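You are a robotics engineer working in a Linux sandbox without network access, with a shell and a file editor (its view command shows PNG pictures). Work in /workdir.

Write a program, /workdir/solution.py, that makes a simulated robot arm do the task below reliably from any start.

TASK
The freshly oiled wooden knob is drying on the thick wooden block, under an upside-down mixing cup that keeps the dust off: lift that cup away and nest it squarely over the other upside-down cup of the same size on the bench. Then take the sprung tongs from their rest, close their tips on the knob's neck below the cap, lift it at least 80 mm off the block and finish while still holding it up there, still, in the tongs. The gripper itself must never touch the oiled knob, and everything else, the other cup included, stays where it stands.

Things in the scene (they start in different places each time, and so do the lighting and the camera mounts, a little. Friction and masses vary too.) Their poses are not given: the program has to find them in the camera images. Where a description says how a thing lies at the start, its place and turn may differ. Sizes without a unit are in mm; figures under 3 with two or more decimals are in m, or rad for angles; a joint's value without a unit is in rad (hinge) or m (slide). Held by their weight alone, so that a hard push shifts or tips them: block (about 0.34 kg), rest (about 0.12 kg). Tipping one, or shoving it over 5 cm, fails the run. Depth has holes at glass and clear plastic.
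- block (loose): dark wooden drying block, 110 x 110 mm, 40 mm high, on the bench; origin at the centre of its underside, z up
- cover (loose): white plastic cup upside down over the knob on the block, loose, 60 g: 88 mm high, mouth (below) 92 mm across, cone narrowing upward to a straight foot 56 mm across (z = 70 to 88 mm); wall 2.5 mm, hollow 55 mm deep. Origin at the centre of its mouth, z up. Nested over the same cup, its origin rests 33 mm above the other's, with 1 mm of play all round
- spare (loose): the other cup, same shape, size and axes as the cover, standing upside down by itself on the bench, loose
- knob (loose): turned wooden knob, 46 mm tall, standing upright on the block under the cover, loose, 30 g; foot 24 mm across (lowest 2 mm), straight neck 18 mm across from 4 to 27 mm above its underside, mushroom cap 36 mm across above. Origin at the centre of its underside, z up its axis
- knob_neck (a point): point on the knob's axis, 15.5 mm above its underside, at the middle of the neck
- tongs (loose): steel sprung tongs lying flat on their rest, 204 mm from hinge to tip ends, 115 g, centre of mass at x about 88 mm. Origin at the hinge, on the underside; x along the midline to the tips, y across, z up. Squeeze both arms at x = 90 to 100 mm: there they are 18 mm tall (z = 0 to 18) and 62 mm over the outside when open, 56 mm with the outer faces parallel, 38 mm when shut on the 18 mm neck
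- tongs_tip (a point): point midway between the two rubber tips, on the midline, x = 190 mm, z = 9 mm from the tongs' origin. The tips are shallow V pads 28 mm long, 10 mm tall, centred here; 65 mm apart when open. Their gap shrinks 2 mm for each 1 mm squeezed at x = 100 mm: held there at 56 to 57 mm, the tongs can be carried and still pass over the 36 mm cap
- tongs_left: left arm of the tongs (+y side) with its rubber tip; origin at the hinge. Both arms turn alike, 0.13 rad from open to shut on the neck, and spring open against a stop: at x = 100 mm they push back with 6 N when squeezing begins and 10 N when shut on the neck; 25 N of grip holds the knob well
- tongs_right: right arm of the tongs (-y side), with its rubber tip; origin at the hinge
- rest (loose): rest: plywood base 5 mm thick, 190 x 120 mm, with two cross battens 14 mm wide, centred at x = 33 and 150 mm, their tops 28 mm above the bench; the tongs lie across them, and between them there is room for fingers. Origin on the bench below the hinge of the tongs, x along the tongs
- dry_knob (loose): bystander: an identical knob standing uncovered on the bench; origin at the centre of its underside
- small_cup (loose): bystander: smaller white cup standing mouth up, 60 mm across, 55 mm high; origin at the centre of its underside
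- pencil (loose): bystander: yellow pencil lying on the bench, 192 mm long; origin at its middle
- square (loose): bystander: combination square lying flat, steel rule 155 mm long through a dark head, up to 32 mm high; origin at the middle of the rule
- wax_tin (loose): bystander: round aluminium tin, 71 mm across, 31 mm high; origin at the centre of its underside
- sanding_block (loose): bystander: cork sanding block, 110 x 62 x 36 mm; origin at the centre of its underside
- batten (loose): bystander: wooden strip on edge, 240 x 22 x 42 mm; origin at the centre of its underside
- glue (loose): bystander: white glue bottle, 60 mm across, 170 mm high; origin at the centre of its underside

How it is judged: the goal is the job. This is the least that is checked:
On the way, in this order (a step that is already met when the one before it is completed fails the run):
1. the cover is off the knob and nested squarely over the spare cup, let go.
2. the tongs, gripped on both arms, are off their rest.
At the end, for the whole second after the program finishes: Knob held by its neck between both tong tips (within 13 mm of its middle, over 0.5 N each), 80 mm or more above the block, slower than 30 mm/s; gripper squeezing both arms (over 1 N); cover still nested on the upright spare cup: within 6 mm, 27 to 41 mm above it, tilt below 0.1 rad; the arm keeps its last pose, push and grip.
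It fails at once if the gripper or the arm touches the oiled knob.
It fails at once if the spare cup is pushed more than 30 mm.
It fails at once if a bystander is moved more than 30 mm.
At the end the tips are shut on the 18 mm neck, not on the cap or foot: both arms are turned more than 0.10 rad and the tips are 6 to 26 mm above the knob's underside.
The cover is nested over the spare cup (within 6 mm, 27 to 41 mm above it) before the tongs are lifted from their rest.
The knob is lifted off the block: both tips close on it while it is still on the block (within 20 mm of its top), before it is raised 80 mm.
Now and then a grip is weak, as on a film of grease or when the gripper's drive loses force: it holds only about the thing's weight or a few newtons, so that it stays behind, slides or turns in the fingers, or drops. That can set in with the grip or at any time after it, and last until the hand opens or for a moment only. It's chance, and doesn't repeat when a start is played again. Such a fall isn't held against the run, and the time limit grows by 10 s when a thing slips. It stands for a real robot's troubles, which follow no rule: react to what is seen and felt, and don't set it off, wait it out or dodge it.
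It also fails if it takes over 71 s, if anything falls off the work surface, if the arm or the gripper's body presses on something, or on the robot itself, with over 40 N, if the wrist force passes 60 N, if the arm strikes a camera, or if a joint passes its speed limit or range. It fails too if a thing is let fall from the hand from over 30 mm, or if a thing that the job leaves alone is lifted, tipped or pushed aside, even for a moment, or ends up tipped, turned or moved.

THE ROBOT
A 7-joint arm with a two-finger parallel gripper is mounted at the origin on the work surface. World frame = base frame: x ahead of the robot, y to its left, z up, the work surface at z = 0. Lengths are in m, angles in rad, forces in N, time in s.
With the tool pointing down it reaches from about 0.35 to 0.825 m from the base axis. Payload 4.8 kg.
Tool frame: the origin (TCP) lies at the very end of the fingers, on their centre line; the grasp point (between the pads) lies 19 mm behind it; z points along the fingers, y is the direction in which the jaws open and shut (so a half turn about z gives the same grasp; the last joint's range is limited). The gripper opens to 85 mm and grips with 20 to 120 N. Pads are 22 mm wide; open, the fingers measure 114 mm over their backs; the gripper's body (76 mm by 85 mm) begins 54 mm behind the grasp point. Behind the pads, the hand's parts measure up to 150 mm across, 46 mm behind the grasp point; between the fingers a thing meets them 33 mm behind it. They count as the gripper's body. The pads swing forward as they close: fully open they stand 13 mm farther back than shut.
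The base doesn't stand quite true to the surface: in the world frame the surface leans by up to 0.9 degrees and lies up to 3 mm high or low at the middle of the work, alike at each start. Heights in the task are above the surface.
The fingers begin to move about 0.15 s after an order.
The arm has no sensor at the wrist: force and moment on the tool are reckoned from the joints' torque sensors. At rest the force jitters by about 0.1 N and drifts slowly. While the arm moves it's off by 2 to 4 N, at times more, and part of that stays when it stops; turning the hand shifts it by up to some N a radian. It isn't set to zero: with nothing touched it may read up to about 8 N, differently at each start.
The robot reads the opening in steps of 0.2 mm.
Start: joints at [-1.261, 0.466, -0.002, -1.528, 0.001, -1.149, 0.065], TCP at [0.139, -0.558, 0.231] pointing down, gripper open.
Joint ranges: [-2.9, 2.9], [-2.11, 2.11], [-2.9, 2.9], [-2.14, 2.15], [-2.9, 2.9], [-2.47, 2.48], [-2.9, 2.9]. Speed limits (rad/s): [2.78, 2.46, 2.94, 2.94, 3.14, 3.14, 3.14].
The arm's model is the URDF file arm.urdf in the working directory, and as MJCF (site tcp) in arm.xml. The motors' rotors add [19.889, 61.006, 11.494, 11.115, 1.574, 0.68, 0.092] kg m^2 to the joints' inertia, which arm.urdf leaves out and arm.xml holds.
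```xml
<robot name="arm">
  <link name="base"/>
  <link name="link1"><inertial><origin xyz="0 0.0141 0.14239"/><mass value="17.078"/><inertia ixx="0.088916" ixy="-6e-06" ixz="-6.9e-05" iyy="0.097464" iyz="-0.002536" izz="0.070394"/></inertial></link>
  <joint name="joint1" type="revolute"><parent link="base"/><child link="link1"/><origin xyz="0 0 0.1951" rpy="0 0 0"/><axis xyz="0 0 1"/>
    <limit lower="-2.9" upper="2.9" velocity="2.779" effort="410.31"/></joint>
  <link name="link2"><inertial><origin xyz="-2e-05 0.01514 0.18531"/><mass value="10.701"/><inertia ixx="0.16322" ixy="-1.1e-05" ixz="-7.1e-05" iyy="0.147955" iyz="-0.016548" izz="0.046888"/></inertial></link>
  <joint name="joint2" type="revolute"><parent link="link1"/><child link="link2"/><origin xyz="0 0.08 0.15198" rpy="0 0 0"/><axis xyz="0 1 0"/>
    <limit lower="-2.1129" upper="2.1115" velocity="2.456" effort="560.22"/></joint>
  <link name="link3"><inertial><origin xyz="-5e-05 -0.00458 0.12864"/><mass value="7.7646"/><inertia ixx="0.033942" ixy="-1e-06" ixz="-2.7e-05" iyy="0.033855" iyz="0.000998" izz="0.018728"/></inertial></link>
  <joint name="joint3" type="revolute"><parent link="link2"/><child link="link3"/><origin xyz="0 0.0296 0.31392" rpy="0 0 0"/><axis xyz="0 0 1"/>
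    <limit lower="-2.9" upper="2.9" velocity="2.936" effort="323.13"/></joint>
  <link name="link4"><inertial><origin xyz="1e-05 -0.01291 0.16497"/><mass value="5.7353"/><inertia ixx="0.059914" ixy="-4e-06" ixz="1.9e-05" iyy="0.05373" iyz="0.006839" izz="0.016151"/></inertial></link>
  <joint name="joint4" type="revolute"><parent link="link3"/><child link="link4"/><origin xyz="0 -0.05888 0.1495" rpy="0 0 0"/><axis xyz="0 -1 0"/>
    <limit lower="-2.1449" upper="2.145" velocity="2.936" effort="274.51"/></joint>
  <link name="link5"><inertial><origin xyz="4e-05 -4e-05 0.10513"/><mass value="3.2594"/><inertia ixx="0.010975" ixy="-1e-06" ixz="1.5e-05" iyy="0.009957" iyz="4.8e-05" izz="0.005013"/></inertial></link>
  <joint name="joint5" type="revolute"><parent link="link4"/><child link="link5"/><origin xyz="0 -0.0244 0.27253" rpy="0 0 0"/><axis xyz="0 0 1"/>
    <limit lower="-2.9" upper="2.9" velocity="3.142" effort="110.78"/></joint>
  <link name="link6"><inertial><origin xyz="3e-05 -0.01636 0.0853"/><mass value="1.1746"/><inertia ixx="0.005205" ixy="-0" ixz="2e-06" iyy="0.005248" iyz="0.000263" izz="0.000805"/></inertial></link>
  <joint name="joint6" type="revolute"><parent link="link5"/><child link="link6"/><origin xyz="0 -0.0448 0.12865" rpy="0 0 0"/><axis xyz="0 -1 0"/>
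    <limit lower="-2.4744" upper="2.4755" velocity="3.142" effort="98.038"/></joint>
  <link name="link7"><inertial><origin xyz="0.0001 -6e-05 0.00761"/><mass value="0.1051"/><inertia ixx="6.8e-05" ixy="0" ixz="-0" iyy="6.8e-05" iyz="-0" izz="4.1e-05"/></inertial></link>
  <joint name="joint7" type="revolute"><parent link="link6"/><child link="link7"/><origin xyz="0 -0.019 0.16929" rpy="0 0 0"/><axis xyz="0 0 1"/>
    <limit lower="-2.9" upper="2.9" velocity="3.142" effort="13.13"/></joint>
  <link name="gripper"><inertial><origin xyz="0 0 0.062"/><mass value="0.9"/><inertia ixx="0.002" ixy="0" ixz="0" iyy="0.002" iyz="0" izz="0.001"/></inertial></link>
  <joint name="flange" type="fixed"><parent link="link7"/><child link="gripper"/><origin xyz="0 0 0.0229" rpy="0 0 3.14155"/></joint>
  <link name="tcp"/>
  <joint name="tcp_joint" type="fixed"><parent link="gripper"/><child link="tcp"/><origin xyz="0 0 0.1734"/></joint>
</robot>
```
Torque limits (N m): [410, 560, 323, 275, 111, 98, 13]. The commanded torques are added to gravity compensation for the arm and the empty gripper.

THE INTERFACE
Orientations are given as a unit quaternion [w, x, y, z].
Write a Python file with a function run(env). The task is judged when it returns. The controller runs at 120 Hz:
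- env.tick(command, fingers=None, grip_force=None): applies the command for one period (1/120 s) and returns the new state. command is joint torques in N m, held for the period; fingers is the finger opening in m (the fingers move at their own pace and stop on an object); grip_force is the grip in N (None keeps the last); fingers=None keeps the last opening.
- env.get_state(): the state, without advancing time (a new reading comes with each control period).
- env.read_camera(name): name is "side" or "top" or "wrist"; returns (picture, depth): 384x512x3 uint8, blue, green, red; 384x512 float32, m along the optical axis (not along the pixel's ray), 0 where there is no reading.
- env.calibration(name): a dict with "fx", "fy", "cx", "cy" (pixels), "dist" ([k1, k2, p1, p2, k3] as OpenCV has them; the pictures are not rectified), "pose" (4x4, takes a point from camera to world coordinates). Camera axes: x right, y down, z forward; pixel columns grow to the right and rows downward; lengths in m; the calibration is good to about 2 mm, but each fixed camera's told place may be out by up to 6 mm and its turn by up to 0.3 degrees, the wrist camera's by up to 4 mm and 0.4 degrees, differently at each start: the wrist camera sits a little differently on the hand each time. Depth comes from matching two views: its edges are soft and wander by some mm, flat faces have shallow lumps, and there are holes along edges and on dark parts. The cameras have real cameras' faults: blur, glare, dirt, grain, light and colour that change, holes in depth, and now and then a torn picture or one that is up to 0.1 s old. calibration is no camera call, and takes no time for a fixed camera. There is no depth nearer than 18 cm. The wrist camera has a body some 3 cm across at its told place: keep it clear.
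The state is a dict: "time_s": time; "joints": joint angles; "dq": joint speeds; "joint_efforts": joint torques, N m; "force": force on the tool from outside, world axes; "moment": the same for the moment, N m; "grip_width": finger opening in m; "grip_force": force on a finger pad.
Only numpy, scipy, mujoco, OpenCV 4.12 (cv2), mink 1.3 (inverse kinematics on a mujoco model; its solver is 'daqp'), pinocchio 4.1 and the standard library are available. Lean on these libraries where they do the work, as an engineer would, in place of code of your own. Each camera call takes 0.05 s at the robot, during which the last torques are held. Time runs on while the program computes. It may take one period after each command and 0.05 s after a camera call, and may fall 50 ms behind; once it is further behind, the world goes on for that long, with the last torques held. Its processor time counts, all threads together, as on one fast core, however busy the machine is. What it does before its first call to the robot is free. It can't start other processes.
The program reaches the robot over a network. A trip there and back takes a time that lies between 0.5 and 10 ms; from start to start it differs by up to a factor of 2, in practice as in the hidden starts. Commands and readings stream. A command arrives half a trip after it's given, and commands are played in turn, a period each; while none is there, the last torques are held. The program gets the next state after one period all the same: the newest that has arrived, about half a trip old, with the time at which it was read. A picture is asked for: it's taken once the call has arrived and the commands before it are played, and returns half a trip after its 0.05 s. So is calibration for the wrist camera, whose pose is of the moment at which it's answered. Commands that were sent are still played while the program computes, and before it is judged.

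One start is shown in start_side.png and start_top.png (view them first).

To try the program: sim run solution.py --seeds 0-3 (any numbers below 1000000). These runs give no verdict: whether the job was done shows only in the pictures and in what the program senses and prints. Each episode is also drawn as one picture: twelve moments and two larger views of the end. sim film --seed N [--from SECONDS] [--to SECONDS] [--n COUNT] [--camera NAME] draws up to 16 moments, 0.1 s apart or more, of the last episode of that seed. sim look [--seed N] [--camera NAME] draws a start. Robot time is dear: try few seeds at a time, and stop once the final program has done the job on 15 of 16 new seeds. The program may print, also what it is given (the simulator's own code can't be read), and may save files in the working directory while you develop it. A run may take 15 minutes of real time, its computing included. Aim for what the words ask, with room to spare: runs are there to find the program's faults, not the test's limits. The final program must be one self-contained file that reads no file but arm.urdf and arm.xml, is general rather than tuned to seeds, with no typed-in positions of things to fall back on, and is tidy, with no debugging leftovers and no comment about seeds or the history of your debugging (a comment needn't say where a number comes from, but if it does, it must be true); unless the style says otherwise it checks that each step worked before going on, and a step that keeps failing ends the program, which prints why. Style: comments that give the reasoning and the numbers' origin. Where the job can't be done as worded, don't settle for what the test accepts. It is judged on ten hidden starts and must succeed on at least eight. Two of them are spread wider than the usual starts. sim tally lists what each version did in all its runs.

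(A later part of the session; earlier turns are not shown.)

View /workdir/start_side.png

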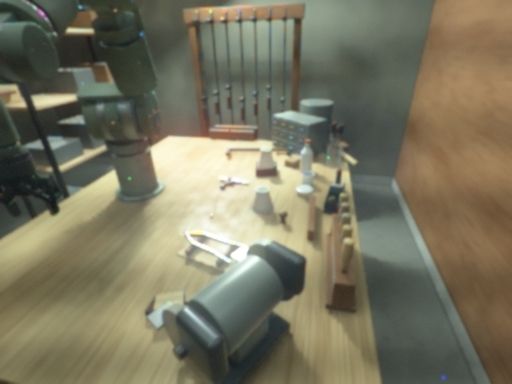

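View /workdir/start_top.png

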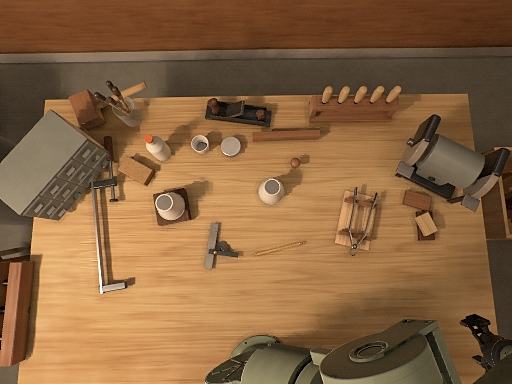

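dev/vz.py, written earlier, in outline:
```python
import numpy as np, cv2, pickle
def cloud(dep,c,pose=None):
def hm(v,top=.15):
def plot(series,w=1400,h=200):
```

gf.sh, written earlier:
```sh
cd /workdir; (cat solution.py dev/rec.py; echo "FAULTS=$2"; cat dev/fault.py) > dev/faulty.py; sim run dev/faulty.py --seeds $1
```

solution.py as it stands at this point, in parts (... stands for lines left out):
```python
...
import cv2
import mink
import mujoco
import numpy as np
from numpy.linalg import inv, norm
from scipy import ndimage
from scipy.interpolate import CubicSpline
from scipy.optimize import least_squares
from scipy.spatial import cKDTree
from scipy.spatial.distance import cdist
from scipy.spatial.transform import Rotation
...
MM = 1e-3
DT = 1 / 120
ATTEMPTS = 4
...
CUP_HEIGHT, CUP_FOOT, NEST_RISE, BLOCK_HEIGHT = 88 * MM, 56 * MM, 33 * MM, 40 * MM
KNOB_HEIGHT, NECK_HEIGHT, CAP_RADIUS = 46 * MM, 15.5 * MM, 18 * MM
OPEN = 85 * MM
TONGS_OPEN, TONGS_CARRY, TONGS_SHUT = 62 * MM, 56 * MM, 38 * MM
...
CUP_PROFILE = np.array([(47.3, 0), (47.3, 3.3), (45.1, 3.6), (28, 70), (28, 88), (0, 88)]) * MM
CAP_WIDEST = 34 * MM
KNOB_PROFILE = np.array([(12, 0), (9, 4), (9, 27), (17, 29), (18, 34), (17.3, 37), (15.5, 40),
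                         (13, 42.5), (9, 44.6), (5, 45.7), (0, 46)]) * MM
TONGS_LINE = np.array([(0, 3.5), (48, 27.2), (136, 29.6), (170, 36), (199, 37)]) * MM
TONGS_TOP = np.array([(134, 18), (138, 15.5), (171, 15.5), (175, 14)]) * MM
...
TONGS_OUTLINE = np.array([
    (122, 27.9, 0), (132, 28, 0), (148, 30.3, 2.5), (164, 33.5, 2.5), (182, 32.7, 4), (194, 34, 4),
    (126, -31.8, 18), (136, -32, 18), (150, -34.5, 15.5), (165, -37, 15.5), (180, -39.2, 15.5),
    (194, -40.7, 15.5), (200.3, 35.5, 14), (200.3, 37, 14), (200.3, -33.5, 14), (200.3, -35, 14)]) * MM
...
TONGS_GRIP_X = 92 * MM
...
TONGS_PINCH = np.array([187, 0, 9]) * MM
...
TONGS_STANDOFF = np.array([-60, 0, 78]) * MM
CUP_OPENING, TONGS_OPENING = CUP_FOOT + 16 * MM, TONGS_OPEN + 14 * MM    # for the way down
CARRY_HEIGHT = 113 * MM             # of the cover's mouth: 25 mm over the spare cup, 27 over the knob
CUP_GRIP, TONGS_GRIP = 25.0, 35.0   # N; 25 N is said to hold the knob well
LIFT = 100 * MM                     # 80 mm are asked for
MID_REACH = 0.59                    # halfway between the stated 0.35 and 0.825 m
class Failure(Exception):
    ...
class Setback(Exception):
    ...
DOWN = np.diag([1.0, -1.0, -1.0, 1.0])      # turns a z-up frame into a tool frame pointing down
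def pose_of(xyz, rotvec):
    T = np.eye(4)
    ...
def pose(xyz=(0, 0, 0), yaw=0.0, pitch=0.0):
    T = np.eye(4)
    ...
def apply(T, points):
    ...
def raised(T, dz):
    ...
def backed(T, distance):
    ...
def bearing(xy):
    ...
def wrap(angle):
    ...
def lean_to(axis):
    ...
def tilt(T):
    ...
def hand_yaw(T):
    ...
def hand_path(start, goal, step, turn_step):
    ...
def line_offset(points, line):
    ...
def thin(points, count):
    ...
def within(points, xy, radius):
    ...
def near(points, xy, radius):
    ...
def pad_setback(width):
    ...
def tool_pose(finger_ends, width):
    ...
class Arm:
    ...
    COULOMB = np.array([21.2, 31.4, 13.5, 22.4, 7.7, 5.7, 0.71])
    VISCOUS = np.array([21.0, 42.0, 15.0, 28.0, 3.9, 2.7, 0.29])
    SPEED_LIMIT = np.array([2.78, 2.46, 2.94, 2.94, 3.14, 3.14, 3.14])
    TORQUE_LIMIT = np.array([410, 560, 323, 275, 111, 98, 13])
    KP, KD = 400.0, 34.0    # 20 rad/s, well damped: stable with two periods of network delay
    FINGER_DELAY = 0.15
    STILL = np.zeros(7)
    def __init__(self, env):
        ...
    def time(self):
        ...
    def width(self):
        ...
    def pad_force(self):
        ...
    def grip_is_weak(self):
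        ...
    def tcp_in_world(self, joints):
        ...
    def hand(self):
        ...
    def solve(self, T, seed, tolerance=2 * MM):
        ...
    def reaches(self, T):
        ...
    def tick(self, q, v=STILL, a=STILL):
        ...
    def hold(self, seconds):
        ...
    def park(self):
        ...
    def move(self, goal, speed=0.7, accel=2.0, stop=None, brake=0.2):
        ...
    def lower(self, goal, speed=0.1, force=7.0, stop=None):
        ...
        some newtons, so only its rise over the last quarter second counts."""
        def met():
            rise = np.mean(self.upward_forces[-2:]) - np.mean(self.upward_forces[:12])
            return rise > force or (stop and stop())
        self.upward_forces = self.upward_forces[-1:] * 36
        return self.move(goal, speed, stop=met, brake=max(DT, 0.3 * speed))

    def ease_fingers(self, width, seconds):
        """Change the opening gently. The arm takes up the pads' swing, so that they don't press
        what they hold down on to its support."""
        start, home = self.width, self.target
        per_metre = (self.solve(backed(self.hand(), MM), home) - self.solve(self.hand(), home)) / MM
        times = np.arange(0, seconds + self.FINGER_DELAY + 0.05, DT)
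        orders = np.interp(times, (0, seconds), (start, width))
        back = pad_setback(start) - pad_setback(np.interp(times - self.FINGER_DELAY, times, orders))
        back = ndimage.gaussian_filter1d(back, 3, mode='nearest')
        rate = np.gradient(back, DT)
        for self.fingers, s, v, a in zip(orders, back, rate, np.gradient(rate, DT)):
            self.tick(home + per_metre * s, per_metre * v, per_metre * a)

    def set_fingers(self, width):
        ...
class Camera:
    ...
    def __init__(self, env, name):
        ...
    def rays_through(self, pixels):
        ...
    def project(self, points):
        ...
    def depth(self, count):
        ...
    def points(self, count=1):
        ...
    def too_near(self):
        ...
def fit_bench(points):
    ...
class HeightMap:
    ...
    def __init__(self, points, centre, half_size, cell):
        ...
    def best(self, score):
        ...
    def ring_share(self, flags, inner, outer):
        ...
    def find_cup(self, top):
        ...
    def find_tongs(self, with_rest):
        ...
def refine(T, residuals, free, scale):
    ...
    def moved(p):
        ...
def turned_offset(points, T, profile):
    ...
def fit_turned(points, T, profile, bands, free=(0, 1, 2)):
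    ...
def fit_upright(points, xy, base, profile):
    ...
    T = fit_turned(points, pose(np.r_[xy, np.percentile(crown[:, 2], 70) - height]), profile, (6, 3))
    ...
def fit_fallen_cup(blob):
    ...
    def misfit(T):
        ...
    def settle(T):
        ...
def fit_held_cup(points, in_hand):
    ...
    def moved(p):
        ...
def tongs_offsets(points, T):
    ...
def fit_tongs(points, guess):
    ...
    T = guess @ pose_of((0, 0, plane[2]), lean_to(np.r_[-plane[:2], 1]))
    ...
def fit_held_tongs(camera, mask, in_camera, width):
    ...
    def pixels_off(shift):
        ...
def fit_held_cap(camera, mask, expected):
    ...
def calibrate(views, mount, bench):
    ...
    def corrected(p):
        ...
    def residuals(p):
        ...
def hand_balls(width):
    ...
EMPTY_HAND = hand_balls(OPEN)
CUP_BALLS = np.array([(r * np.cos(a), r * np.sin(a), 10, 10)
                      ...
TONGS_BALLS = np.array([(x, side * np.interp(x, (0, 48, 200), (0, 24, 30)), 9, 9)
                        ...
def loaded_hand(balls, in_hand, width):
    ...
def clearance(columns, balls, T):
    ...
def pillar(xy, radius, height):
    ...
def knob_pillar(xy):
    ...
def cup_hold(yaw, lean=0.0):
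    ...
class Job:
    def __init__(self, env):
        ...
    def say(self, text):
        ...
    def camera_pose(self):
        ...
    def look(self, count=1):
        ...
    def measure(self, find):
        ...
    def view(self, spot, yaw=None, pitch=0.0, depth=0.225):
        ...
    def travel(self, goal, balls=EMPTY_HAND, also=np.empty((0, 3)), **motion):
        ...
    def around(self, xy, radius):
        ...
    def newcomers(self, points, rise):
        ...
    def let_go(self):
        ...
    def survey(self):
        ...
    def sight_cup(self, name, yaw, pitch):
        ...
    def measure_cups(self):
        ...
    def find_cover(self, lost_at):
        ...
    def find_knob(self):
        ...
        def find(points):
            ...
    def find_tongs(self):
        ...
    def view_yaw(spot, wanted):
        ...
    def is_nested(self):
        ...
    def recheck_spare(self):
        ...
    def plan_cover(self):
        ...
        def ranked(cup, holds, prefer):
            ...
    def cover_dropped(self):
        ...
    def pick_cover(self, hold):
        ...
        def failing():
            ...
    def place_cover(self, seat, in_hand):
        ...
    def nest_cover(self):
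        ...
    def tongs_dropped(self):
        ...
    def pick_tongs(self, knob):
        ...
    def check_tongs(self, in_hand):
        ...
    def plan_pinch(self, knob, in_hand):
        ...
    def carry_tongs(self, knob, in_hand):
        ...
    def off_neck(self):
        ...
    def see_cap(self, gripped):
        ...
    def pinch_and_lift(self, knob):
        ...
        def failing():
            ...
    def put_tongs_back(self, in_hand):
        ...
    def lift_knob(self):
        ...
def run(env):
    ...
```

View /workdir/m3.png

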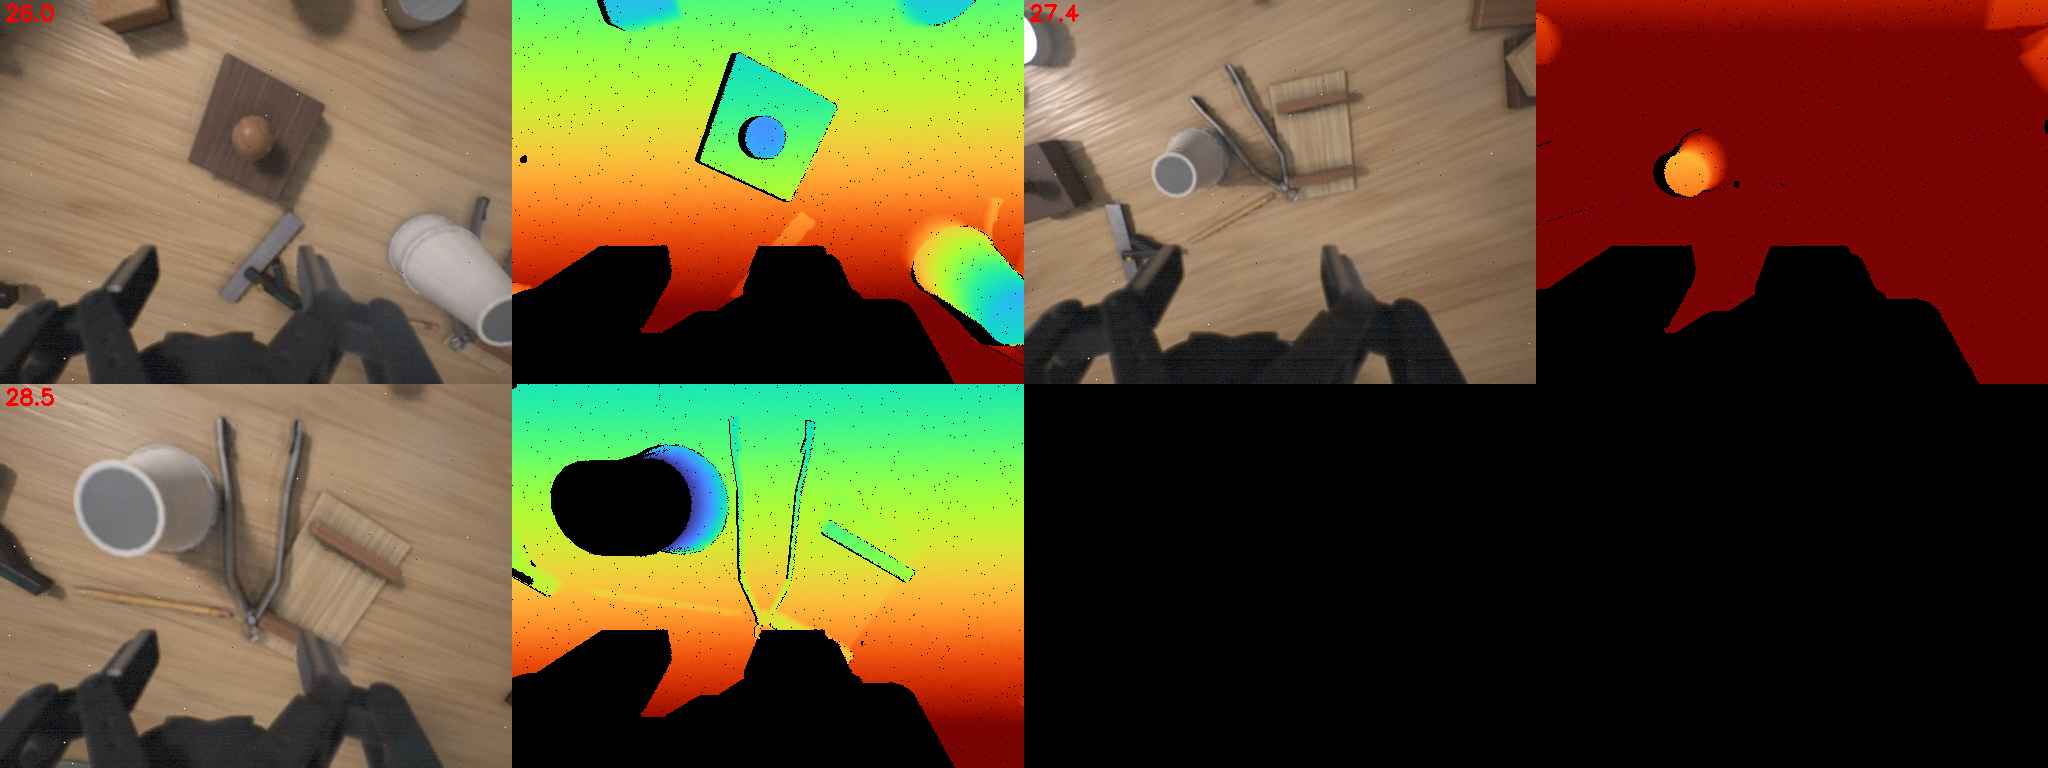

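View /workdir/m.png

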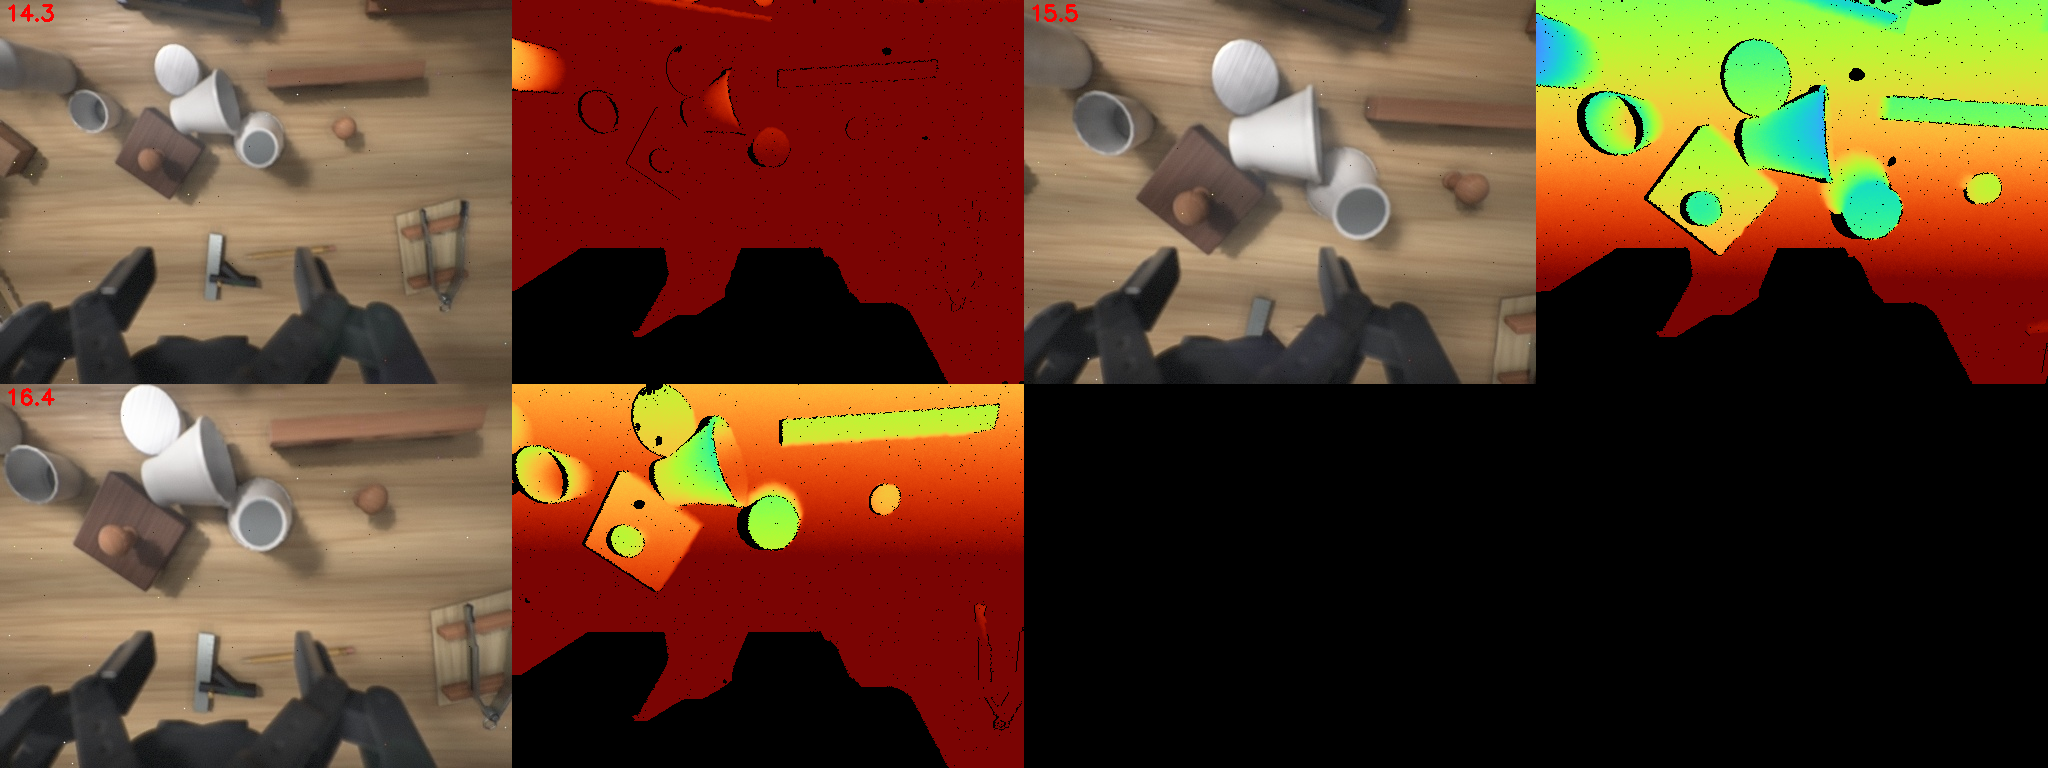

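```bash
cd /workdir; bash dev/gf.sh 9 "[('tongs',2.5,.25,.012)]"; sed -n '/^class Job/,$p' solution.py
```

```text
seed 9: ran (40.96 s, 0.48 s of it while the program computed)
  peaks (forces smoothed over 0.04 s; joint_speed as a share of its limit): {'wrist_N': 13.39, 'joint_speed': 0.75}
  printed:
      0.0 s  survey scores: cover 0.94, spare 0.89, tongs 0.27
      8.9 s  cups measured; the views agree within 0.2 mm
     17.2 s  cover nested, [-0.1 -0.4 33. ] mm from the spare cup
     21.0 s  tongs at [ 0.428 -0.299  0.028], yaw 0.08, tilt 0.02
       FAULT tongs 25.72 [ 0.55  -0.161  0.144]
     26.1 s  the tongs fell from the fingers
     30.8 s  tongs at [ 0.475  0.045 -0.001], yaw 0.74, tilt 0.01
     39.5 s  done: the knob is held 98 mm above the block
    log data/r064167.pkl
seed 9 drawn, picture: /workdir/pics/film_25_9.png
1 run
class Job:
    def __init__(self, env):
        self.arm = Arm(env)
        self.top, self.wrist = Camera(env, 'top'), Camera(env, 'wrist')
        self.mount = inv(self.arm.tcp_in_world(self.arm.state['joints'])) @ self.wrist.told_pose
        self.cover = self.spare = self.tongs = None     # poses as last seen
        self.block = None                               # middle of its top, where the cover stood
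        self.columns = None
        self.tongs_lost_at = None

    def say(self, text):
        print(f'{self.arm.time:5.1f} s  {text}')

    # ---- looking and getting about

    def camera_pose(self):
        return inv(self.arm.bench) @ self.arm.tcp_in_world(self.arm.state['joints']) @ self.mount

    def look(self, count=1):
        self.arm.park()
        return apply(self.camera_pose(), self.wrist.points(count))

    def measure(self, find):
        """The pose that `find` gets from two wrist pictures that agree, so that no torn one is
        trusted; or None."""
        found = []
        for _ in range(4):
            T = find(self.look())
            if T is not None:
                if any(norm(T[:3, 3] - other[:3, 3]) < 1.5 * MM for other in found):
                    return T
                found.append(T)
        return None

    def view(self, spot, yaw=None, pitch=0.0, depth=0.225):
        """Bring `spot` into the wrist picture at `depth`, a little above its middle: the fingers
        hide the lower third, and there is no depth nearer than 0.18 m."""
        T = pose(yaw=bearing(spot) if yaw is None else yaw, pitch=pitch) @ DOWN
        T[:3, 3] = spot - apply(T @ self.mount, (0, -0.2 * depth, depth))
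        while clearance(self.columns, EMPTY_HAND, T) < 20 * MM:
            T = raised(T, 10 * MM)
        # The picture is wide, so the hand may stand some way off where the reach asks for it.
        for _ in range(12):
            if self.arm.reaches(T):
                break
            T[:2, 3] *= 1 + 0.015 * np.sign(MID_REACH - norm(T[:2, 3])) / norm(T[:2, 3])
        self.travel(T)

    def travel(self, goal, balls=EMPTY_HAND, also=np.empty((0, 3)), **motion):
        """Go to a tool pose, directly if that is clear, else up and over as low as is clear.
        `also` are obstacles that the map doesn't have."""
        start, columns = self.arm.hand(), np.r_[self.columns, also]
        for z in min(start[2, 3], goal[2, 3]) + np.arange(0, 0.25, 0.012):
            a, b = (raised(T, max(0, z - T[2, 3])) for T in (start, goal))
            # The margin covers the top camera's errors in the map.
            if all(clearance(columns, balls, T) > 15 * MM for T in hand_path(a, b, 0.03, 0.4)):
                legs = [a] * int(z > start[2, 3]) + [b] + [goal] * int(z > goal[2, 3])
                return all(self.arm.move(T, **motion) for T in legs)
        raise Failure('there is no clear way across the bench')

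    def around(self, xy, radius):
        """The obstacles, but for those within `radius` of `xy`."""
        return self.columns[~within(self.columns, xy, radius)]

    def newcomers(self, points, rise):
        """The points that stand more than `rise` above all that the map has at their place."""
        points = thin(points[points[:, 2] > rise], 20000)
        _, index = cKDTree(self.columns[:, :2]).query(points[:, :2], k=6, distance_upper_bound=10 * MM)
        mapped = np.r_[self.columns[:, 2], 0][index].max(1)
        return points[points[:, 2] > mapped + rise]

    def let_go(self):
        """Open the hand and rise clear of what it held."""
        self.arm.set_fingers(OPEN)
        self.arm.move(backed(self.arm.hand(), 0.04))

    # ---- finding things

    def survey(self):
        """Find the cups and the tongs to about a centimetre, and map the obstacles."""
        side = np.cross(self.arm.hand()[:3, 3], (0, 0, 1))
        for _ in range(ATTEMPTS):
            points = apply(self.top.told_pose, self.top.points(3))
            self.arm.bench, _ = fit_bench(points)
            points = apply(inv(self.arm.bench), points)
            # The arm itself is in the picture: high up, and beside the line from its base to its hand.
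            on_arm = (points[:, 2] > 0.35) | (np.abs(points @ side) < 0.2 * norm(side))
            heights = HeightMap(points[~on_arm], (0.53, 0), np.array([0.42, 0.72]), 4 * MM)
            cover_score, cover = heights.find_cup(BLOCK_HEIGHT + CUP_HEIGHT)
            spare_score, spare = heights.find_cup(CUP_HEIGHT)
            tongs_score, self.tongs = heights.find_tongs(with_rest=True)
            self.say(f'survey scores: cover {cover_score:.2f}, spare {spare_score:.2f}, tongs {tongs_score:.2f}')
            if min(cover_score, spare_score) > 0.4 and tongs_score > 0.12:
                break
        else:
            raise Failure('the top camera does not show both cups and the tongs')
        self.cover, self.spare = pose(np.r_[cover, BLOCK_HEIGHT]), pose(np.r_[spare, 0])
        self.tongs[2, 3] = 28 * MM
        z = cv2.dilate(cv2.medianBlur(heights.z, 3), np.ones((3, 3), np.uint8))[::2, ::2]
        self.columns = np.c_[heights.xy[::2, ::2][z > 15 * MM], z[z > 15 * MM]]

    def sight_cup(self, name, yaw, pitch):
        """One view of a cup, as `calibrate` wants it."""
        rough = getattr(self, name)
        self.view(apply(rough, (0, 0, CUP_HEIGHT)), yaw, pitch)
        # The mount isn't corrected yet, so the cup is fitted square to the bench as this view has it.
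        level, floor = fit_bench(self.look(2))
        cup = self.measure(lambda points: fit_upright(apply(inv(level), points), rough[:2, 3], rough[2, 3],
                                                      CUP_PROFILE))
        if cup is None:
            raise Failure(f'the wrist camera does not find the {name} where the top camera shows it')
        floor = apply(inv(level), thin(floor, 60)) * (1, 1, 0)
        to_camera = inv(self.camera_pose()) @ level
        return (self.arm.tcp_in_world(self.arm.state['joints']), apply(to_camera, floor), name,
                apply(to_camera @ cup, (0, 0, CUP_HEIGHT)))

    def measure_cups(self):
        to_spare, to_cover = bearing(self.spare[:2, 3]), bearing(self.cover[:2, 3])
        lean = 0.4 if norm(self.cover[:2, 3]) < MID_REACH else -0.4    # towards the middle of the reach
        views = [self.sight_cup('spare', to_spare - 1.2, 0), self.sight_cup('spare', to_spare + 1.2, 0),
                 self.sight_cup('cover', to_cover, lean), self.sight_cup('cover', to_cover, 0)]
        self.mount, self.arm.bench = calibrate(views, self.mount, self.arm.bench)
        tops = np.array([apply(inv(self.arm.bench) @ tcp @ self.mount, top) for tcp, _, _, top in views])
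        disagreement = max(norm(tops[0] - tops[1]), norm(tops[2] - tops[3]))
        if disagreement > 2.5 * MM:
            raise Failure(f'the views of the cups disagree by {disagreement / MM:.1f} mm')
        self.say(f'cups measured; the views agree within {disagreement / MM:.1f} mm')
        rough = self.cover[:2, 3]
        self.spare, self.cover = (pose(pair.mean(0) - (0, 0, CUP_HEIGHT)) for pair in (tops[:2], tops[2:]))
        self.block = self.cover[:3, 3].copy()
        # The top camera is out by about as much everywhere as it is at the cover.
        self.columns[:, :2] += self.block[:2] - rough
        self.tongs[:2, 3] += self.block[:2] - rough
        # The map is to show the block as it will be, with only the knob on it.
        on_block = within(self.columns, self.block, 70 * MM)
        self.columns[on_block, 2] = np.minimum(self.columns[on_block, 2], BLOCK_HEIGHT)
        self.columns = np.r_[self.columns, knob_pillar(self.block), pillar(self.block, 50 * MM, BLOCK_HEIGHT)]

    def find_cover(self, lost_at):
        """Look down from high up on where the cover was lost, then measure it from near."""
        for spot in (lost_at, self.spare[:2, 3], self.block[:2]):
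            self.view(np.r_[spot, 0], depth=0.45)
            new = self.newcomers(self.look(2), 15 * MM)
            cells = HeightMap(new, spot, 0.5, 8 * MM)
            labels, count = ndimage.label(cells.seen)
            sizes = ndimage.sum_labels(cells.seen, labels, np.arange(count) + 1)
            for label in np.argsort(-sizes)[:3] + 1:
                if sizes[label - 1] < 25:       # less than the cup's foot alone covers
                    break
                rough = fit_fallen_cup(near(new, cells.xy[labels == label].mean(0), 0.07))
                if rough is not None:
                    self.view(apply(rough, (0, 0, CUP_HEIGHT / 2)), depth=0.27)
                    cover = self.measure(lambda points: fit_turned(points, rough, CUP_PROFILE, (8, 3), range(5)))
                    if cover is not None:
                        self.cover = pose_of(cover[:3, 3], lean_to(cover[:3, 2]))
                        self.say(f'cover found at {cover[:3, 3].round(3)}, tilted {tilt(cover):.2f} rad')
                        return
        raise Failure('the cover cannot be found again')

    def find_knob(self):
        self.view(self.block + (0, 0, KNOB_HEIGHT), depth=0.21)

        def find(points):
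            above = near(points, self.block, 0.07)
            above = above[np.abs(above[:, 2] - BLOCK_HEIGHT - KNOB_HEIGHT) < 7 * MM]
            if len(above):
                return fit_upright(points, np.median(above[:, :2], 0), BLOCK_HEIGHT, KNOB_PROFILE)
        knob = self.measure(find)
        if knob is None:
            raise Failure('the knob is not standing on the block')
        return knob

    def find_tongs(self):
        if self.tongs_lost_at is not None:
            self.view(np.r_[self.tongs_lost_at, 0], depth=0.42)
            _, self.tongs = HeightMap(self.look(3), self.tongs_lost_at, 0.3, 3 * MM).find_tongs(False)
            self.tongs[2, 3] = 20 * MM
            self.tongs_lost_at = None
        middle = apply(self.tongs, (0.112, 0, 0.018))
        for depth in (0.24, 0.28):
            self.view(middle, self.view_yaw(middle, bearing(self.tongs[:2, 0])), depth=depth)
            _, rough = HeightMap(self.look(2), middle, 0.16, 2.5 * MM).find_tongs(False)
            tongs = self.measure(lambda points: fit_tongs(points, rough))
            if tongs is not None:
                self.tongs = tongs
                self.say(f'tongs at {tongs[:3, 3].round(3)}, yaw {bearing(tongs[:2, 0]):.2f}, tilt {tilt(tongs):.2f}')
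                return
        self.tongs_lost_at = middle[:2]
        raise Setback('the tongs are not where they were expected')

    @staticmethod
    def view_yaw(spot, wanted):
        return bearing(spot) + np.clip(wrap(wanted - bearing(spot)), -2.4, 2.4)

    # ---- the cover

    def is_nested(self):
        """With its mouth around the spare cup, the cover can stand level at this height only if it
        is nested. The limits are stricter than the task's 27 to 41 mm and 0.1 rad."""
        offset = (self.cover - self.spare)[:3, 3]
        return norm(offset[:2]) < 25 * MM and abs(offset[2] - NEST_RISE) < 3 * MM and tilt(self.cover) < 0.07

    def recheck_spare(self):
        """A cover that fell near the spare cup may have shifted it."""
        if norm((self.cover - self.spare)[:2, 3]) < 0.2 and norm(self.cover[:2, 3] - self.block[:2]) > 0.02:
            self.view(apply(self.spare, (0, 0, CUP_HEIGHT)), depth=0.27)
            spare = self.measure(lambda points: fit_upright(points, self.spare[:2, 3], 0, CUP_PROFILE))
            if spare is not None:
                self.spare = spare

    def plan_cover(self):
        """Choose the hold on the cover, and the hand's yaw over the spare cup, with the most room.
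        If it can't be held along its axis, as when it has fallen over, it is held at a slant, which
        shares the hand's lean between picking and placing."""
        seat = raised(self.spare, NEST_RISE)

        def ranked(cup, holds, prefer):
            columns = np.r_[self.around(apply(cup, (0, 0, CUP_HEIGHT / 2)), 60 * MM), knob_pillar(self.block)]
            merits = []
            for hold in holds:
                T = tool_pose(cup @ cup_hold(*hold), OPEN)
                if tilt(T @ DOWN) > 1.0:
                    continue
                lowest = (apply(T, EMPTY_HAND[:, :3])[:, 2] - EMPTY_HAND[:, 3]).min()
                room = min(clearance(columns, EMPTY_HAND, T), 2 * lowest, 30 * MM)
                if room > 2 * MM:
                    merits.append((room - 4 * MM * abs(wrap(hand_yaw(T) - prefer)) - 5 * MM * abs(hold[1]), hold, T))
            for _, hold, T in sorted(merits, key=lambda m: -m[0]):
                if all(self.arm.reaches(X) for X in (T, backed(T, 0.04), raised(T, 0.1))):
                    yield hold
        ahead = bearing(self.cover[:2, 3])
        yaws = ahead + np.arange(32) * np.pi / 16
        for leans in ((0.0,), (-0.95, -0.75, -0.4, 0.4, 0.75, 0.95)):
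            for yaw, lean in ranked(self.cover, [(yaw, lean) for yaw in yaws for lean in leans], ahead):
                for seat_yaw, _ in ranked(seat, [(yaw, lean) for yaw in yaws], bearing(seat[:2, 3])):
                    return cup_hold(yaw, lean), seat @ pose(yaw=seat_yaw - yaw)
        raise Failure('there is no room to grip the cover where it lies')

    def cover_dropped(self):
        return abs(self.arm.width - CUP_FOOT) > 5 * MM

    def pick_cover(self, hold):
        """Grip the cover and lift it to CARRY_HEIGHT; return its pose in the hand."""
        arm = self.arm
        grasp = tool_pose(self.cover @ hold, CUP_OPENING)
        arm.grip, arm.fingers = CUP_GRIP, CUP_OPENING
        body = apply(self.cover, np.r_[pillar((0, 0), 46 * MM, 0), pillar((0, 0), CUP_FOOT / 2, CUP_HEIGHT)])
        self.travel(backed(grasp, 0.04), also=body)
        if not arm.lower(grasp):
            raise Setback('the fingers met something on the way down to the cover')
        arm.ease_fingers(CUP_FOOT - 2 * MM, 0.35)
        arm.set_fingers(0)
        gripped = arm.hand()

        def failing():
            return self.cover_dropped() or arm.grip_is_weak()
        if not failing():
            if arm.move(raised(gripped, max(CARRY_HEIGHT - body[:, 2].min(), 0.04)), accel=1.2, stop=failing):
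                return inv(gripped) @ self.cover
            if not self.cover_dropped():
                arm.lower(gripped, speed=0.06, force=4.0, stop=self.cover_dropped)
        raise Setback(f'the grip on the cover failed ({arm.width / MM:.0f} mm, {arm.pad_force:.0f} N)')

    def place_cover(self, seat, in_hand):
        arm = self.arm
        hover = raised(seat, CARRY_HEIGHT - NEST_RISE)
        if not self.travel(hover @ inv(in_hand), loaded_hand(CUP_BALLS, in_hand, CUP_FOOT), accel=1.2,
                           stop=self.cover_dropped):
            raise Setback('the cover fell from the fingers')
        seen = self.measure(lambda points: fit_held_cup(apply(inv(arm.hand()), points), in_hand))
        if self.cover_dropped():
            raise Setback('the cover fell from the fingers')
        shift = 0.0 if seen is None else norm((seen - in_hand)[:3, 3])
        if shift > 2 * MM:      # less is within the error of this view
            self.say(f'the cover has slid {shift / MM:.0f} mm in the fingers; allowing for it')
            in_hand = seen
            arm.move(hover @ inv(in_hand), speed=0.1)
        # The last 15 mm are slow: a cover that slides in the fingers now seats up to that much early.
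        seated = seat @ inv(in_hand)
        if arm.lower(raised(seated, 15 * MM), speed=0.12, stop=self.cover_dropped):
            arm.lower(raised(seated, -3 * MM), speed=0.025, force=3.5, stop=self.cover_dropped)
        if self.cover_dropped():
            raise Setback('the cover fell from the fingers')
        arm.ease_fingers(CUP_OPENING, 0.25)
        arm.fingers = OPEN
        arm.move(backed(arm.hand(), 0.04))
        self.view(apply(seat, (0, 0, CUP_HEIGHT)), hand_yaw(arm.hand()))
        cover = self.measure(lambda points: fit_upright(points, seat[:2, 3], NEST_RISE, CUP_PROFILE))
        if cover is None:
            raise Setback('the cover is not standing on the spare cup')
        self.cover = cover

    def nest_cover(self):
        for _ in range(ATTEMPTS):
            try:
                hold, seat = self.plan_cover()
                self.place_cover(seat, self.pick_cover(hold))
            except Setback as setback:
                self.say(str(setback))
                self.let_go()
                self.find_cover(self.arm.hand()[:2, 3])
            if self.is_nested():
                self.say(f'cover nested, {((self.cover - self.spare)[:3, 3] / MM).round(1)} mm from the spare cup')
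                self.columns = np.r_[self.columns, pillar(self.spare[:2, 3], 32 * MM, CUP_HEIGHT + NEST_RISE),
                                     pillar(self.spare[:2, 3], 46 * MM, 60 * MM)]
                return
            self.recheck_spare()
        raise Failure(f'the cover is not nested after {ATTEMPTS} attempts')

    # ---- the tongs and the knob

    def tongs_dropped(self):
        """Half shut, the fingers keep their opening with or without the tongs: only the spring tells."""
        return self.arm.pad_force < 1.0

    def pick_tongs(self, knob):
        """Grip the tongs half shut, and return their pose in the hand."""
        arm = self.arm
        # The finger ends go 5 mm below the tongs, or as far as what lies under the fingers allows.
        x, y, z = apply(inv(self.tongs), near(self.look(2), apply(self.tongs, (TONGS_GRIP_X, 0, 0)), 0.07)).T
        under = z[(np.abs(x - TONGS_GRIP_X) < 13 * MM) & (np.abs(np.abs(y) - 46 * MM) < 9 * MM)]
        depth = max(-5 * MM, np.percentile(under, 90) + 2.5 * MM) if len(under) > 30 else 3 * MM
        grasp = tool_pose(self.tongs @ pose((TONGS_GRIP_X, 0, depth)) @ DOWN, TONGS_OPENING)
        if depth > 10 * MM or clearance(knob_pillar(knob[:2, 3]), hand_balls(TONGS_OPENING), grasp) < 0:
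            raise Failure('there is no room for the fingers beside the tongs')
        arm.grip, arm.fingers = TONGS_GRIP, TONGS_OPENING
        self.travel(backed(grasp, 0.05))
        if not arm.lower(grasp):
            raise Setback('the fingers met something on the way down to the tongs')
        arm.ease_fingers(TONGS_CARRY, 0.5)
        arm.hold(0.1)
        return inv(arm.hand()) @ self.tongs

    def check_tongs(self, in_hand):
        """The pose in the hand that puts the tips where they are seen. Tongs that have moved in the
        fingers are in a weak grip, and are not trusted with the knob."""
        for rise in (0, 0.05):      # the outline is spoilt by anything else near the camera
            if self.tongs_dropped():
                break
            if rise:
                self.arm.move(raised(self.arm.hand(), rise), accel=1.0)
            self.arm.park()
            shift = fit_held_tongs(self.wrist, self.wrist.too_near(), inv(self.mount) @ in_hand, self.arm.width)
            if shift is not None:
                if norm(shift) > 5 * MM:
                    break
                return in_hand @ pose(shift)
        raise Setback('the tongs have slipped in the fingers')

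    def plan_pinch(self, knob, in_hand):
        """The pose of the tongs, level and with the neck between their tips, that has the most room."""
        neck = apply(knob, (0, 0, NECK_HEIGHT))
        balls, columns = loaded_hand(TONGS_BALLS, in_hand, TONGS_CARRY), self.around(self.block, 90 * MM)
        options = []
        for turn in np.linspace(-2.2, 2.2, 37):
            pinch = pose(neck, bearing(neck) + turn) @ pose(-TONGS_PINCH)
            way_in = [pinch @ pose(share * TONGS_STANDOFF) @ inv(in_hand) for share in (0, 0.5, 1)]
            room = min(clearance(columns, balls, T) for T in way_in)
            if room > 0:
                options.append((min(room, 30 * MM) - 4 * MM * abs(turn), pinch, way_in))
        for _, pinch, way_in in sorted(options, key=lambda option: -option[0]):
            if all(map(self.arm.reaches, way_in[::-1])):
                return pinch
        raise Failure('there is no room to bring the tongs to the knob')

    def carry_tongs(self, knob, in_hand):
        """Take the tongs to the knob and bring their tips to either side of its neck."""
        arm = self.arm
        gently = dict(accel=1.0, stop=self.tongs_dropped)
        pinch = self.plan_pinch(knob, in_hand)
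        # For their outline to show, the tongs must be some 65 mm above what is under them.
        if not arm.move(raised(arm.hand(), max(0.065, 0.095 - self.tongs[2, 3])), **gently):
            raise Setback('the tongs fell from the fingers')
        self.check_tongs(in_hand)
        balls = loaded_hand(TONGS_BALLS, in_hand, TONGS_CARRY)
        if not self.travel(pinch @ pose(TONGS_STANDOFF) @ inv(in_hand), balls, **gently):
            raise Setback('the tongs fell from the fingers')
        goal = pinch @ inv(self.check_tongs(in_hand))
        if not arm.lower(goal, speed=0.15, force=5.0, stop=self.tongs_dropped):
            raise Setback('the tongs did not get to the neck')

    def off_neck(self):
        """On the cap the fingers would stand about 8 mm wider, and on nothing 8 mm narrower."""
        return abs(self.arm.width - TONGS_SHUT) > 3.5 * MM

    def see_cap(self, gripped):
        """Middle of the held knob's cap in the tool frame, or None. It is looked for where it was
        when `gripped`, and then where it would be if the tongs had sagged in the fingers."""
        self.arm.park()
        mask = self.wrist.too_near()
        for sag in (0, 0.2, 0.4, 0.6):
            expected = apply(inv(self.mount) @ pose(pitch=-sag), gripped)
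            cap = fit_held_cap(self.wrist, mask, expected)
            if cap is not None and norm(cap - expected) < 20 * MM:
                return apply(self.mount, cap)
        return None

    def pinch_and_lift(self, knob):
        arm = self.arm
        arm.ease_fingers(TONGS_SHUT - MM, 0.5)
        arm.set_fingers(0)

        def failing():
            return self.off_neck() or arm.grip_is_weak()
        if failing():
            raise Setback(f'the tongs are not shut on the neck ({arm.width / MM:.0f} mm, {arm.pad_force:.0f} N)')
        low, rise = arm.hand(), 0.0
        cap = apply(inv(low) @ knob, (0, 0, CAP_WIDEST))
        # If the tongs have sagged but hold again, the knob is raised by what is missing and looked
        # at once more.
        for _ in range(3):
            if not arm.move(raised(arm.hand(), max(LIFT - rise, 0)), accel=0.8, stop=failing):
                break
            before, cap = cap, self.see_cap(cap)
            arm.hold(3 * DT)
            if cap is None or failing():
                break
            rise = apply(arm.hand(), cap)[2] - CAP_WIDEST - BLOCK_HEIGHT
            if rise > LIFT - 10 * MM and norm(cap - before) < 8 * MM:
                self.say(f'done: the knob is held {rise / MM:.0f} mm above the block')
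                return
        if not self.off_neck():     # it is still in the tips: stand it on the block again
            arm.lower(low, force=5.0, stop=self.off_neck)
        raise Setback('the knob slipped')

    def put_tongs_back(self, in_hand):
        """Free the knob, and lay the tongs where they were picked up, if they are still in the hand."""
        arm = self.arm
        if arm.fingers < TONGS_CARRY:
            arm.ease_fingers(TONGS_CARRY, 0.4)
            arm.hold(0.1)
        berth = self.tongs @ inv(in_hand)
        still_over_it = norm((arm.hand() - berth)[:2, 3]) < 5 * MM
        if not self.tongs_dropped() and not still_over_it:
            # They may hang askew, so they go back higher than they came.
            self.travel(raised(berth, 0.12), loaded_hand(TONGS_BALLS, in_hand, TONGS_CARRY), accel=1.0,
                        stop=self.tongs_dropped)
        if not self.tongs_dropped():
            arm.lower(berth, speed=0.12, force=4.0, stop=self.tongs_dropped)
        if self.tongs_dropped() and not still_over_it:
            self.tongs_lost_at = arm.hand()[:2, 3]

    def lift_knob(self):
        for _ in range(ATTEMPTS):
            knob, in_hand = self.find_knob(), None
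            try:
                self.find_tongs()
                in_hand = self.pick_tongs(knob)
                self.carry_tongs(knob, in_hand)
                self.pinch_and_lift(knob)
                return
            except Setback as setback:
                self.say(str(setback))
                if in_hand is not None:
                    self.put_tongs_back(in_hand)
                self.let_go()
        raise Failure(f'the knob is not lifted after {ATTEMPTS} attempts')


def run(env):
    job = Job(env)
    try:
        job.survey()
        job.measure_cups()
        job.nest_cover()
        job.lift_knob()
    except Failure as failure:
        job.say(f'stopped: {failure}')
        job.arm.hold(0.2)
```

```bash
cd /workdir; python - <<'E'
s=open('solution.py').read()
def rep(a,b):
    global s
    assert s.count(a)==1,(s.count(a),a)
    s=s.replace(a,b)
rep('''    def ease_fingers(self''','''    def set_down(self, goal, stop):
        """Lower what is held until it is felt to land, at `goal` at the latest. The last 18 mm are slow,
        for a thing that has slid in the fingers lands early. The slow part follows even if the fast one
        halted, so that a spike in the force reading can't have a thing let go in mid-air."""
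        if (self.hand() - goal)[2, 3] > 20 * MM:
            self.lower(raised(goal, 18 * MM), speed=0.12, stop=stop)
        if not stop():
            self.lower(goal, speed=0.025, force=3.5, stop=stop)

    def ease_fingers(self''')
rep("""            if not self.cover_dropped():
                arm.lower(gripped, speed=0.06, force=4.0, stop=self.cover_dropped)
""","""            if not self.cover_dropped():
                arm.set_down(gripped, stop=self.cover_dropped)
""")
rep("""        # The last 15 mm are slow: a cover that slides in the fingers now seats up to that much early.
        seated = seat @ inv(in_hand)
        if arm.lower(raised(seated, 15 * MM), speed=0.12, stop=self.cover_dropped):
            arm.lower(raised(seated, -3 * MM), speed=0.025, force=3.5, stop=self.cover_dropped)
""","""        arm.set_down(raised(seat, -3 * MM) @ inv(in_hand), stop=self.cover_dropped)   # aimed past the seat
""")
rep("arm.lower(low, force=5.0, stop=self.off_neck)","arm.set_down(low, stop=self.off_neck)")
rep("arm.lower(berth, speed=0.12, force=4.0, stop=self.tongs_dropped)","arm.set_down(berth, stop=self.tongs_dropped)")
rep("if not arm.lower(goal, speed=0.15, force=5.0, stop=self.tongs_dropped):","if not arm.lower(goal, speed=0.15, stop=self.tongs_dropped):")
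rep("(points[:, 2] > 0.35) | (np.abs(points @ side) < 0.2 * norm(side))","points[:, 2] > np.where(np.abs(points @ side) < 0.2 * norm(side), 0.07, 0.35)")
rep("# The arm itself is in the picture: high up, and beside the line from its base to its hand.","# The arm itself is in the picture: it is all that is very high, or high and near the line\n            # from its base to its hand.")
rep("self.view(middle, self.view_yaw(middle, bearing(self.tongs[:2, 0])), depth=depth)","self.view(middle, yaw, depth=depth)")
rep("""        for depth in (0.24, 0.28):
""","""        yaw = bearing(middle) + np.clip(wrap(bearing(self.tongs[:2, 0]) - bearing(middle)), -2.4, 2.4)
        for depth in (0.24, 0.28):
""")
rep("""    @staticmethod
    def view_yaw(spot, wanted):
        return bearing(spot) + np.clip(wrap(wanted - bearing(spot)), -2.4, 2.4)

""","")
rep("""                if room > 2 * MM:
                    merits.append((room - 4 * MM * abs(wrap(hand_yaw(T) - prefer)) - 5 * MM * abs(hold[1]), hold, T))
""","""                # Beyond 30 mm more room is no gain; then the least turn and slant win.
                awkwardness = 4 * MM * (abs(wrap(hand_yaw(T) - prefer)) + abs(hold[1]))
                if room > 2 * MM:
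                    merits.append((room - awkwardness, hold, T))
""")
rep('''        """Choose the hold on the cover, and the hand's yaw over the spare cup, with the most room.''','''        """The hold on the cover, and its nested pose, that leave the hand the most room.''')
rep("""        shift = 0.0 if seen is None else norm((seen - in_hand)[:3, 3])
""","""        # Unseen but still felt in the fingers, it is taken to be as gripped; the nest is checked anyway.
        shift = 0.0 if seen is None else norm((seen - in_hand)[:3, 3])
""")
rep("            if min(cover_score, spare_score) > 0.4 and","            # True matches score about 0.95 for a cup and 0.28 for the tongs.\n            if min(cover_score, spare_score) > 0.4 and")
rep("""        if norm((self.cover - self.spare)[:2, 3]) < 0.2 and norm(self.cover[:2, 3] - self.block[:2]) > 0.02:""","""        has_left_block = norm(self.cover[:2, 3] - self.block[:2]) > 0.02
        if has_left_block and norm((self.cover - self.spare)[:2, 3]) < 0.2:""")
rep('''    def place_cover(self, seat, in_hand):
''','''    def place_cover(self, seat, in_hand):
        """Carry the cover over the spare cup, seat it, let go, and see where it stands."""
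''')
rep('''    def measure_cups(self):
''','''    def measure_cups(self):
        """Place both cups exactly, correcting the wrist camera and the bench frame from the same views."""
''')
rep('''    def find_tongs(self):
''','''    def find_tongs(self):
        """Measure the tongs from near; if they were lost, look for them from high up first."""
''')
rep('''    def pinch_and_lift(self, knob):
''','''    def pinch_and_lift(self, knob):
        """Shut the tips on the neck, raise the knob, and see that it has come along."""
''')
rep("""        return middle""","""        return middle""") if False else None
open('solution.py','w').write(s)
E
cat > dev/t7.py <<'E'
import sys,glob; sys.path.insert(0,'.');sys.path.insert(0,'dev')
from vz import *
from solution import *
from scipy.ndimage import uniform_filter1d as uf
m=mujoco.MjModel.from_xml_path('arm.xml');d=mujoco.MjData(m)
for f in sorted(glob.glob('data/r*.pkl')):
    S,shots,cal,J=load(f[6:12])
    F=np.array([s[0]['force'][2] for s in S]);t=np.array([s[0]['time_s'] for s in S]);P=[]
    for s in S: d.qpos[:]=s[4];mujoco.mj_kinematics(m,d);P.append(d.site_xpos[0].copy())
    V=np.gradient(np.array(P),axis=0)*120;sp=norm(V,axis=1);rise=np.r_[np.zeros(36),[F[i-1:i+1].mean()-F[i-35:i-23].mean() for i in range(36,len(F))]]
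    slow=ndimage.maximum_filter1d(sp,73)
    k=(V[:,2]<-.03)&(slow<.16);k2=(V[:,2]<-.012)&(slow<.028)&(rise<3.4)
    class E:
        def get_state(s): return S[0][0]
        def calibration(s,n): return cal[n]
        def read_camera(s,n): s.i=getattr(s,'i',-1)+1; return shots[s.i%3][1]
    j=Job(E());j.say=lambda x:print(x,end=' ');j.survey()
    print(f[5:12],'rise fast %.1f slow %.1f'%(rise[k].max(initial=0),np.percentile(rise[k2],98) if k2.any() else 0),'coarse err',((j.cover[:2,3]-J['block'][:2])*1e3).round(),((j.tongs[:2,3]-J['tongs'][:2,3])*1e3).round(),'max col %.2f'%j.columns[:,2].max())
E
python dev/t7.py; awk 'length>118' solution.py; python dev/t6.py
```

```text
survey scores: cover 0.96, spare 0.93, tongs 0.29 r011794 rise fast 1.5 slow 1.2 coarse err [2. 2.] [-3. -5.] max col 0.22
survey scores: cover 0.95, spare 0.92, tongs 0.26 r023770 rise fast 2.2 slow 0.3 coarse err [-7.  6.] [-2.  4.] max col 0.22
survey scores: cover 0.94, spare 0.89, tongs 0.27 r064167 rise fast 1.8 slow 0.5 coarse err [11.  4.] [ -44. -348.] max col 0.22
survey scores: cover 0.92, spare 0.92, tongs 0.30 r116393 rise fast 2.0 slow 0.0 coarse err [-2. -7.] [-2. -7.] max col 0.22
survey scores: cover 0.89, spare 0.97, tongs 0.32 r132096 rise fast 1.7 slow 0.3 coarse err [-1. -0.] [-9.  3.] max col 0.22
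survey scores: cover 0.93, spare 0.90, tongs 0.27 r137079 rise fast 2.2 slow 0.3 coarse err [-2.  5.] [-37. -47.] max col 0.22
survey scores: cover 0.97, spare 0.97, tongs 0.26 r215607 rise fast 2.0 slow 0.1 coarse err [1. 0.] [3. 1.] max col 0.22
survey scores: cover 0.94, spare 0.91, tongs 0.29 r457812 rise fast 1.6 slow 0.4 coarse err [6. 2.] [-3.  2.] max col 0.22
survey scores: cover 0.94, spare 0.94, tongs 0.27 r474692 rise fast 1.7 slow 0.8 coarse err [ 0. -3.] [-4. -3.] max col 0.22
survey scores: cover 0.95, spare 0.94, tongs 0.29 r690286 rise fast 1.7 slow 0.3 coarse err [-5. -5.] [-2. -8.] max col 0.22
survey scores: cover 0.97, spare 0.95, tongs 0.29 r712701 rise fast 1.9 slow 0.1 coarse err [-1. -0.] [-7. -0.] max col 0.22
survey scores: cover 0.93, spare 0.96, tongs 0.25 r728517 rise fast 1.6 slow 0.9 coarse err [-5. -3.] [ -5. -11.] max col 0.22
survey scores: cover 0.94, spare 0.95, tongs 0.28 r730234 rise fast 1.5 slow 0.3 coarse err [ 1. -4.] [ 3. -0.] max col 0.22
survey scores: cover 0.96, spare 0.97, tongs 0.30 r757030 rise fast 2.6 slow 0.3 coarse err [5. 2.] [ 6. -1.] max col 0.22
survey scores: cover 0.95, spare 0.97, tongs 0.28 r769962 rise fast 1.8 slow 0.3 coarse err [-2.  5.] [-4.  7.] max col 0.22
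survey scores: cover 0.97, spare 0.95, tongs 0.27 r976943 rise fast 1.8 slow 0.0 coarse err [4. 5.] [ -8. -16.] max col 0.22
Traceback (most recent call last):
  File "/workdir/dev/t6.py", line 28, in <module>
    j.view(m,j.view_yaw(m,bearing(T[:2,0])),depth=.24);g=tool_pose(T@pose((.092,0,-.005))@DOWN,.056);j.travel(backed(g,.05));j.arm.move(g);ih=inv(g)@T;j.arm.move(raised(g,.067))
             ^^^^^^^^^^
AttributeError: 'Job' object has no attribute 'view_yaw'
```

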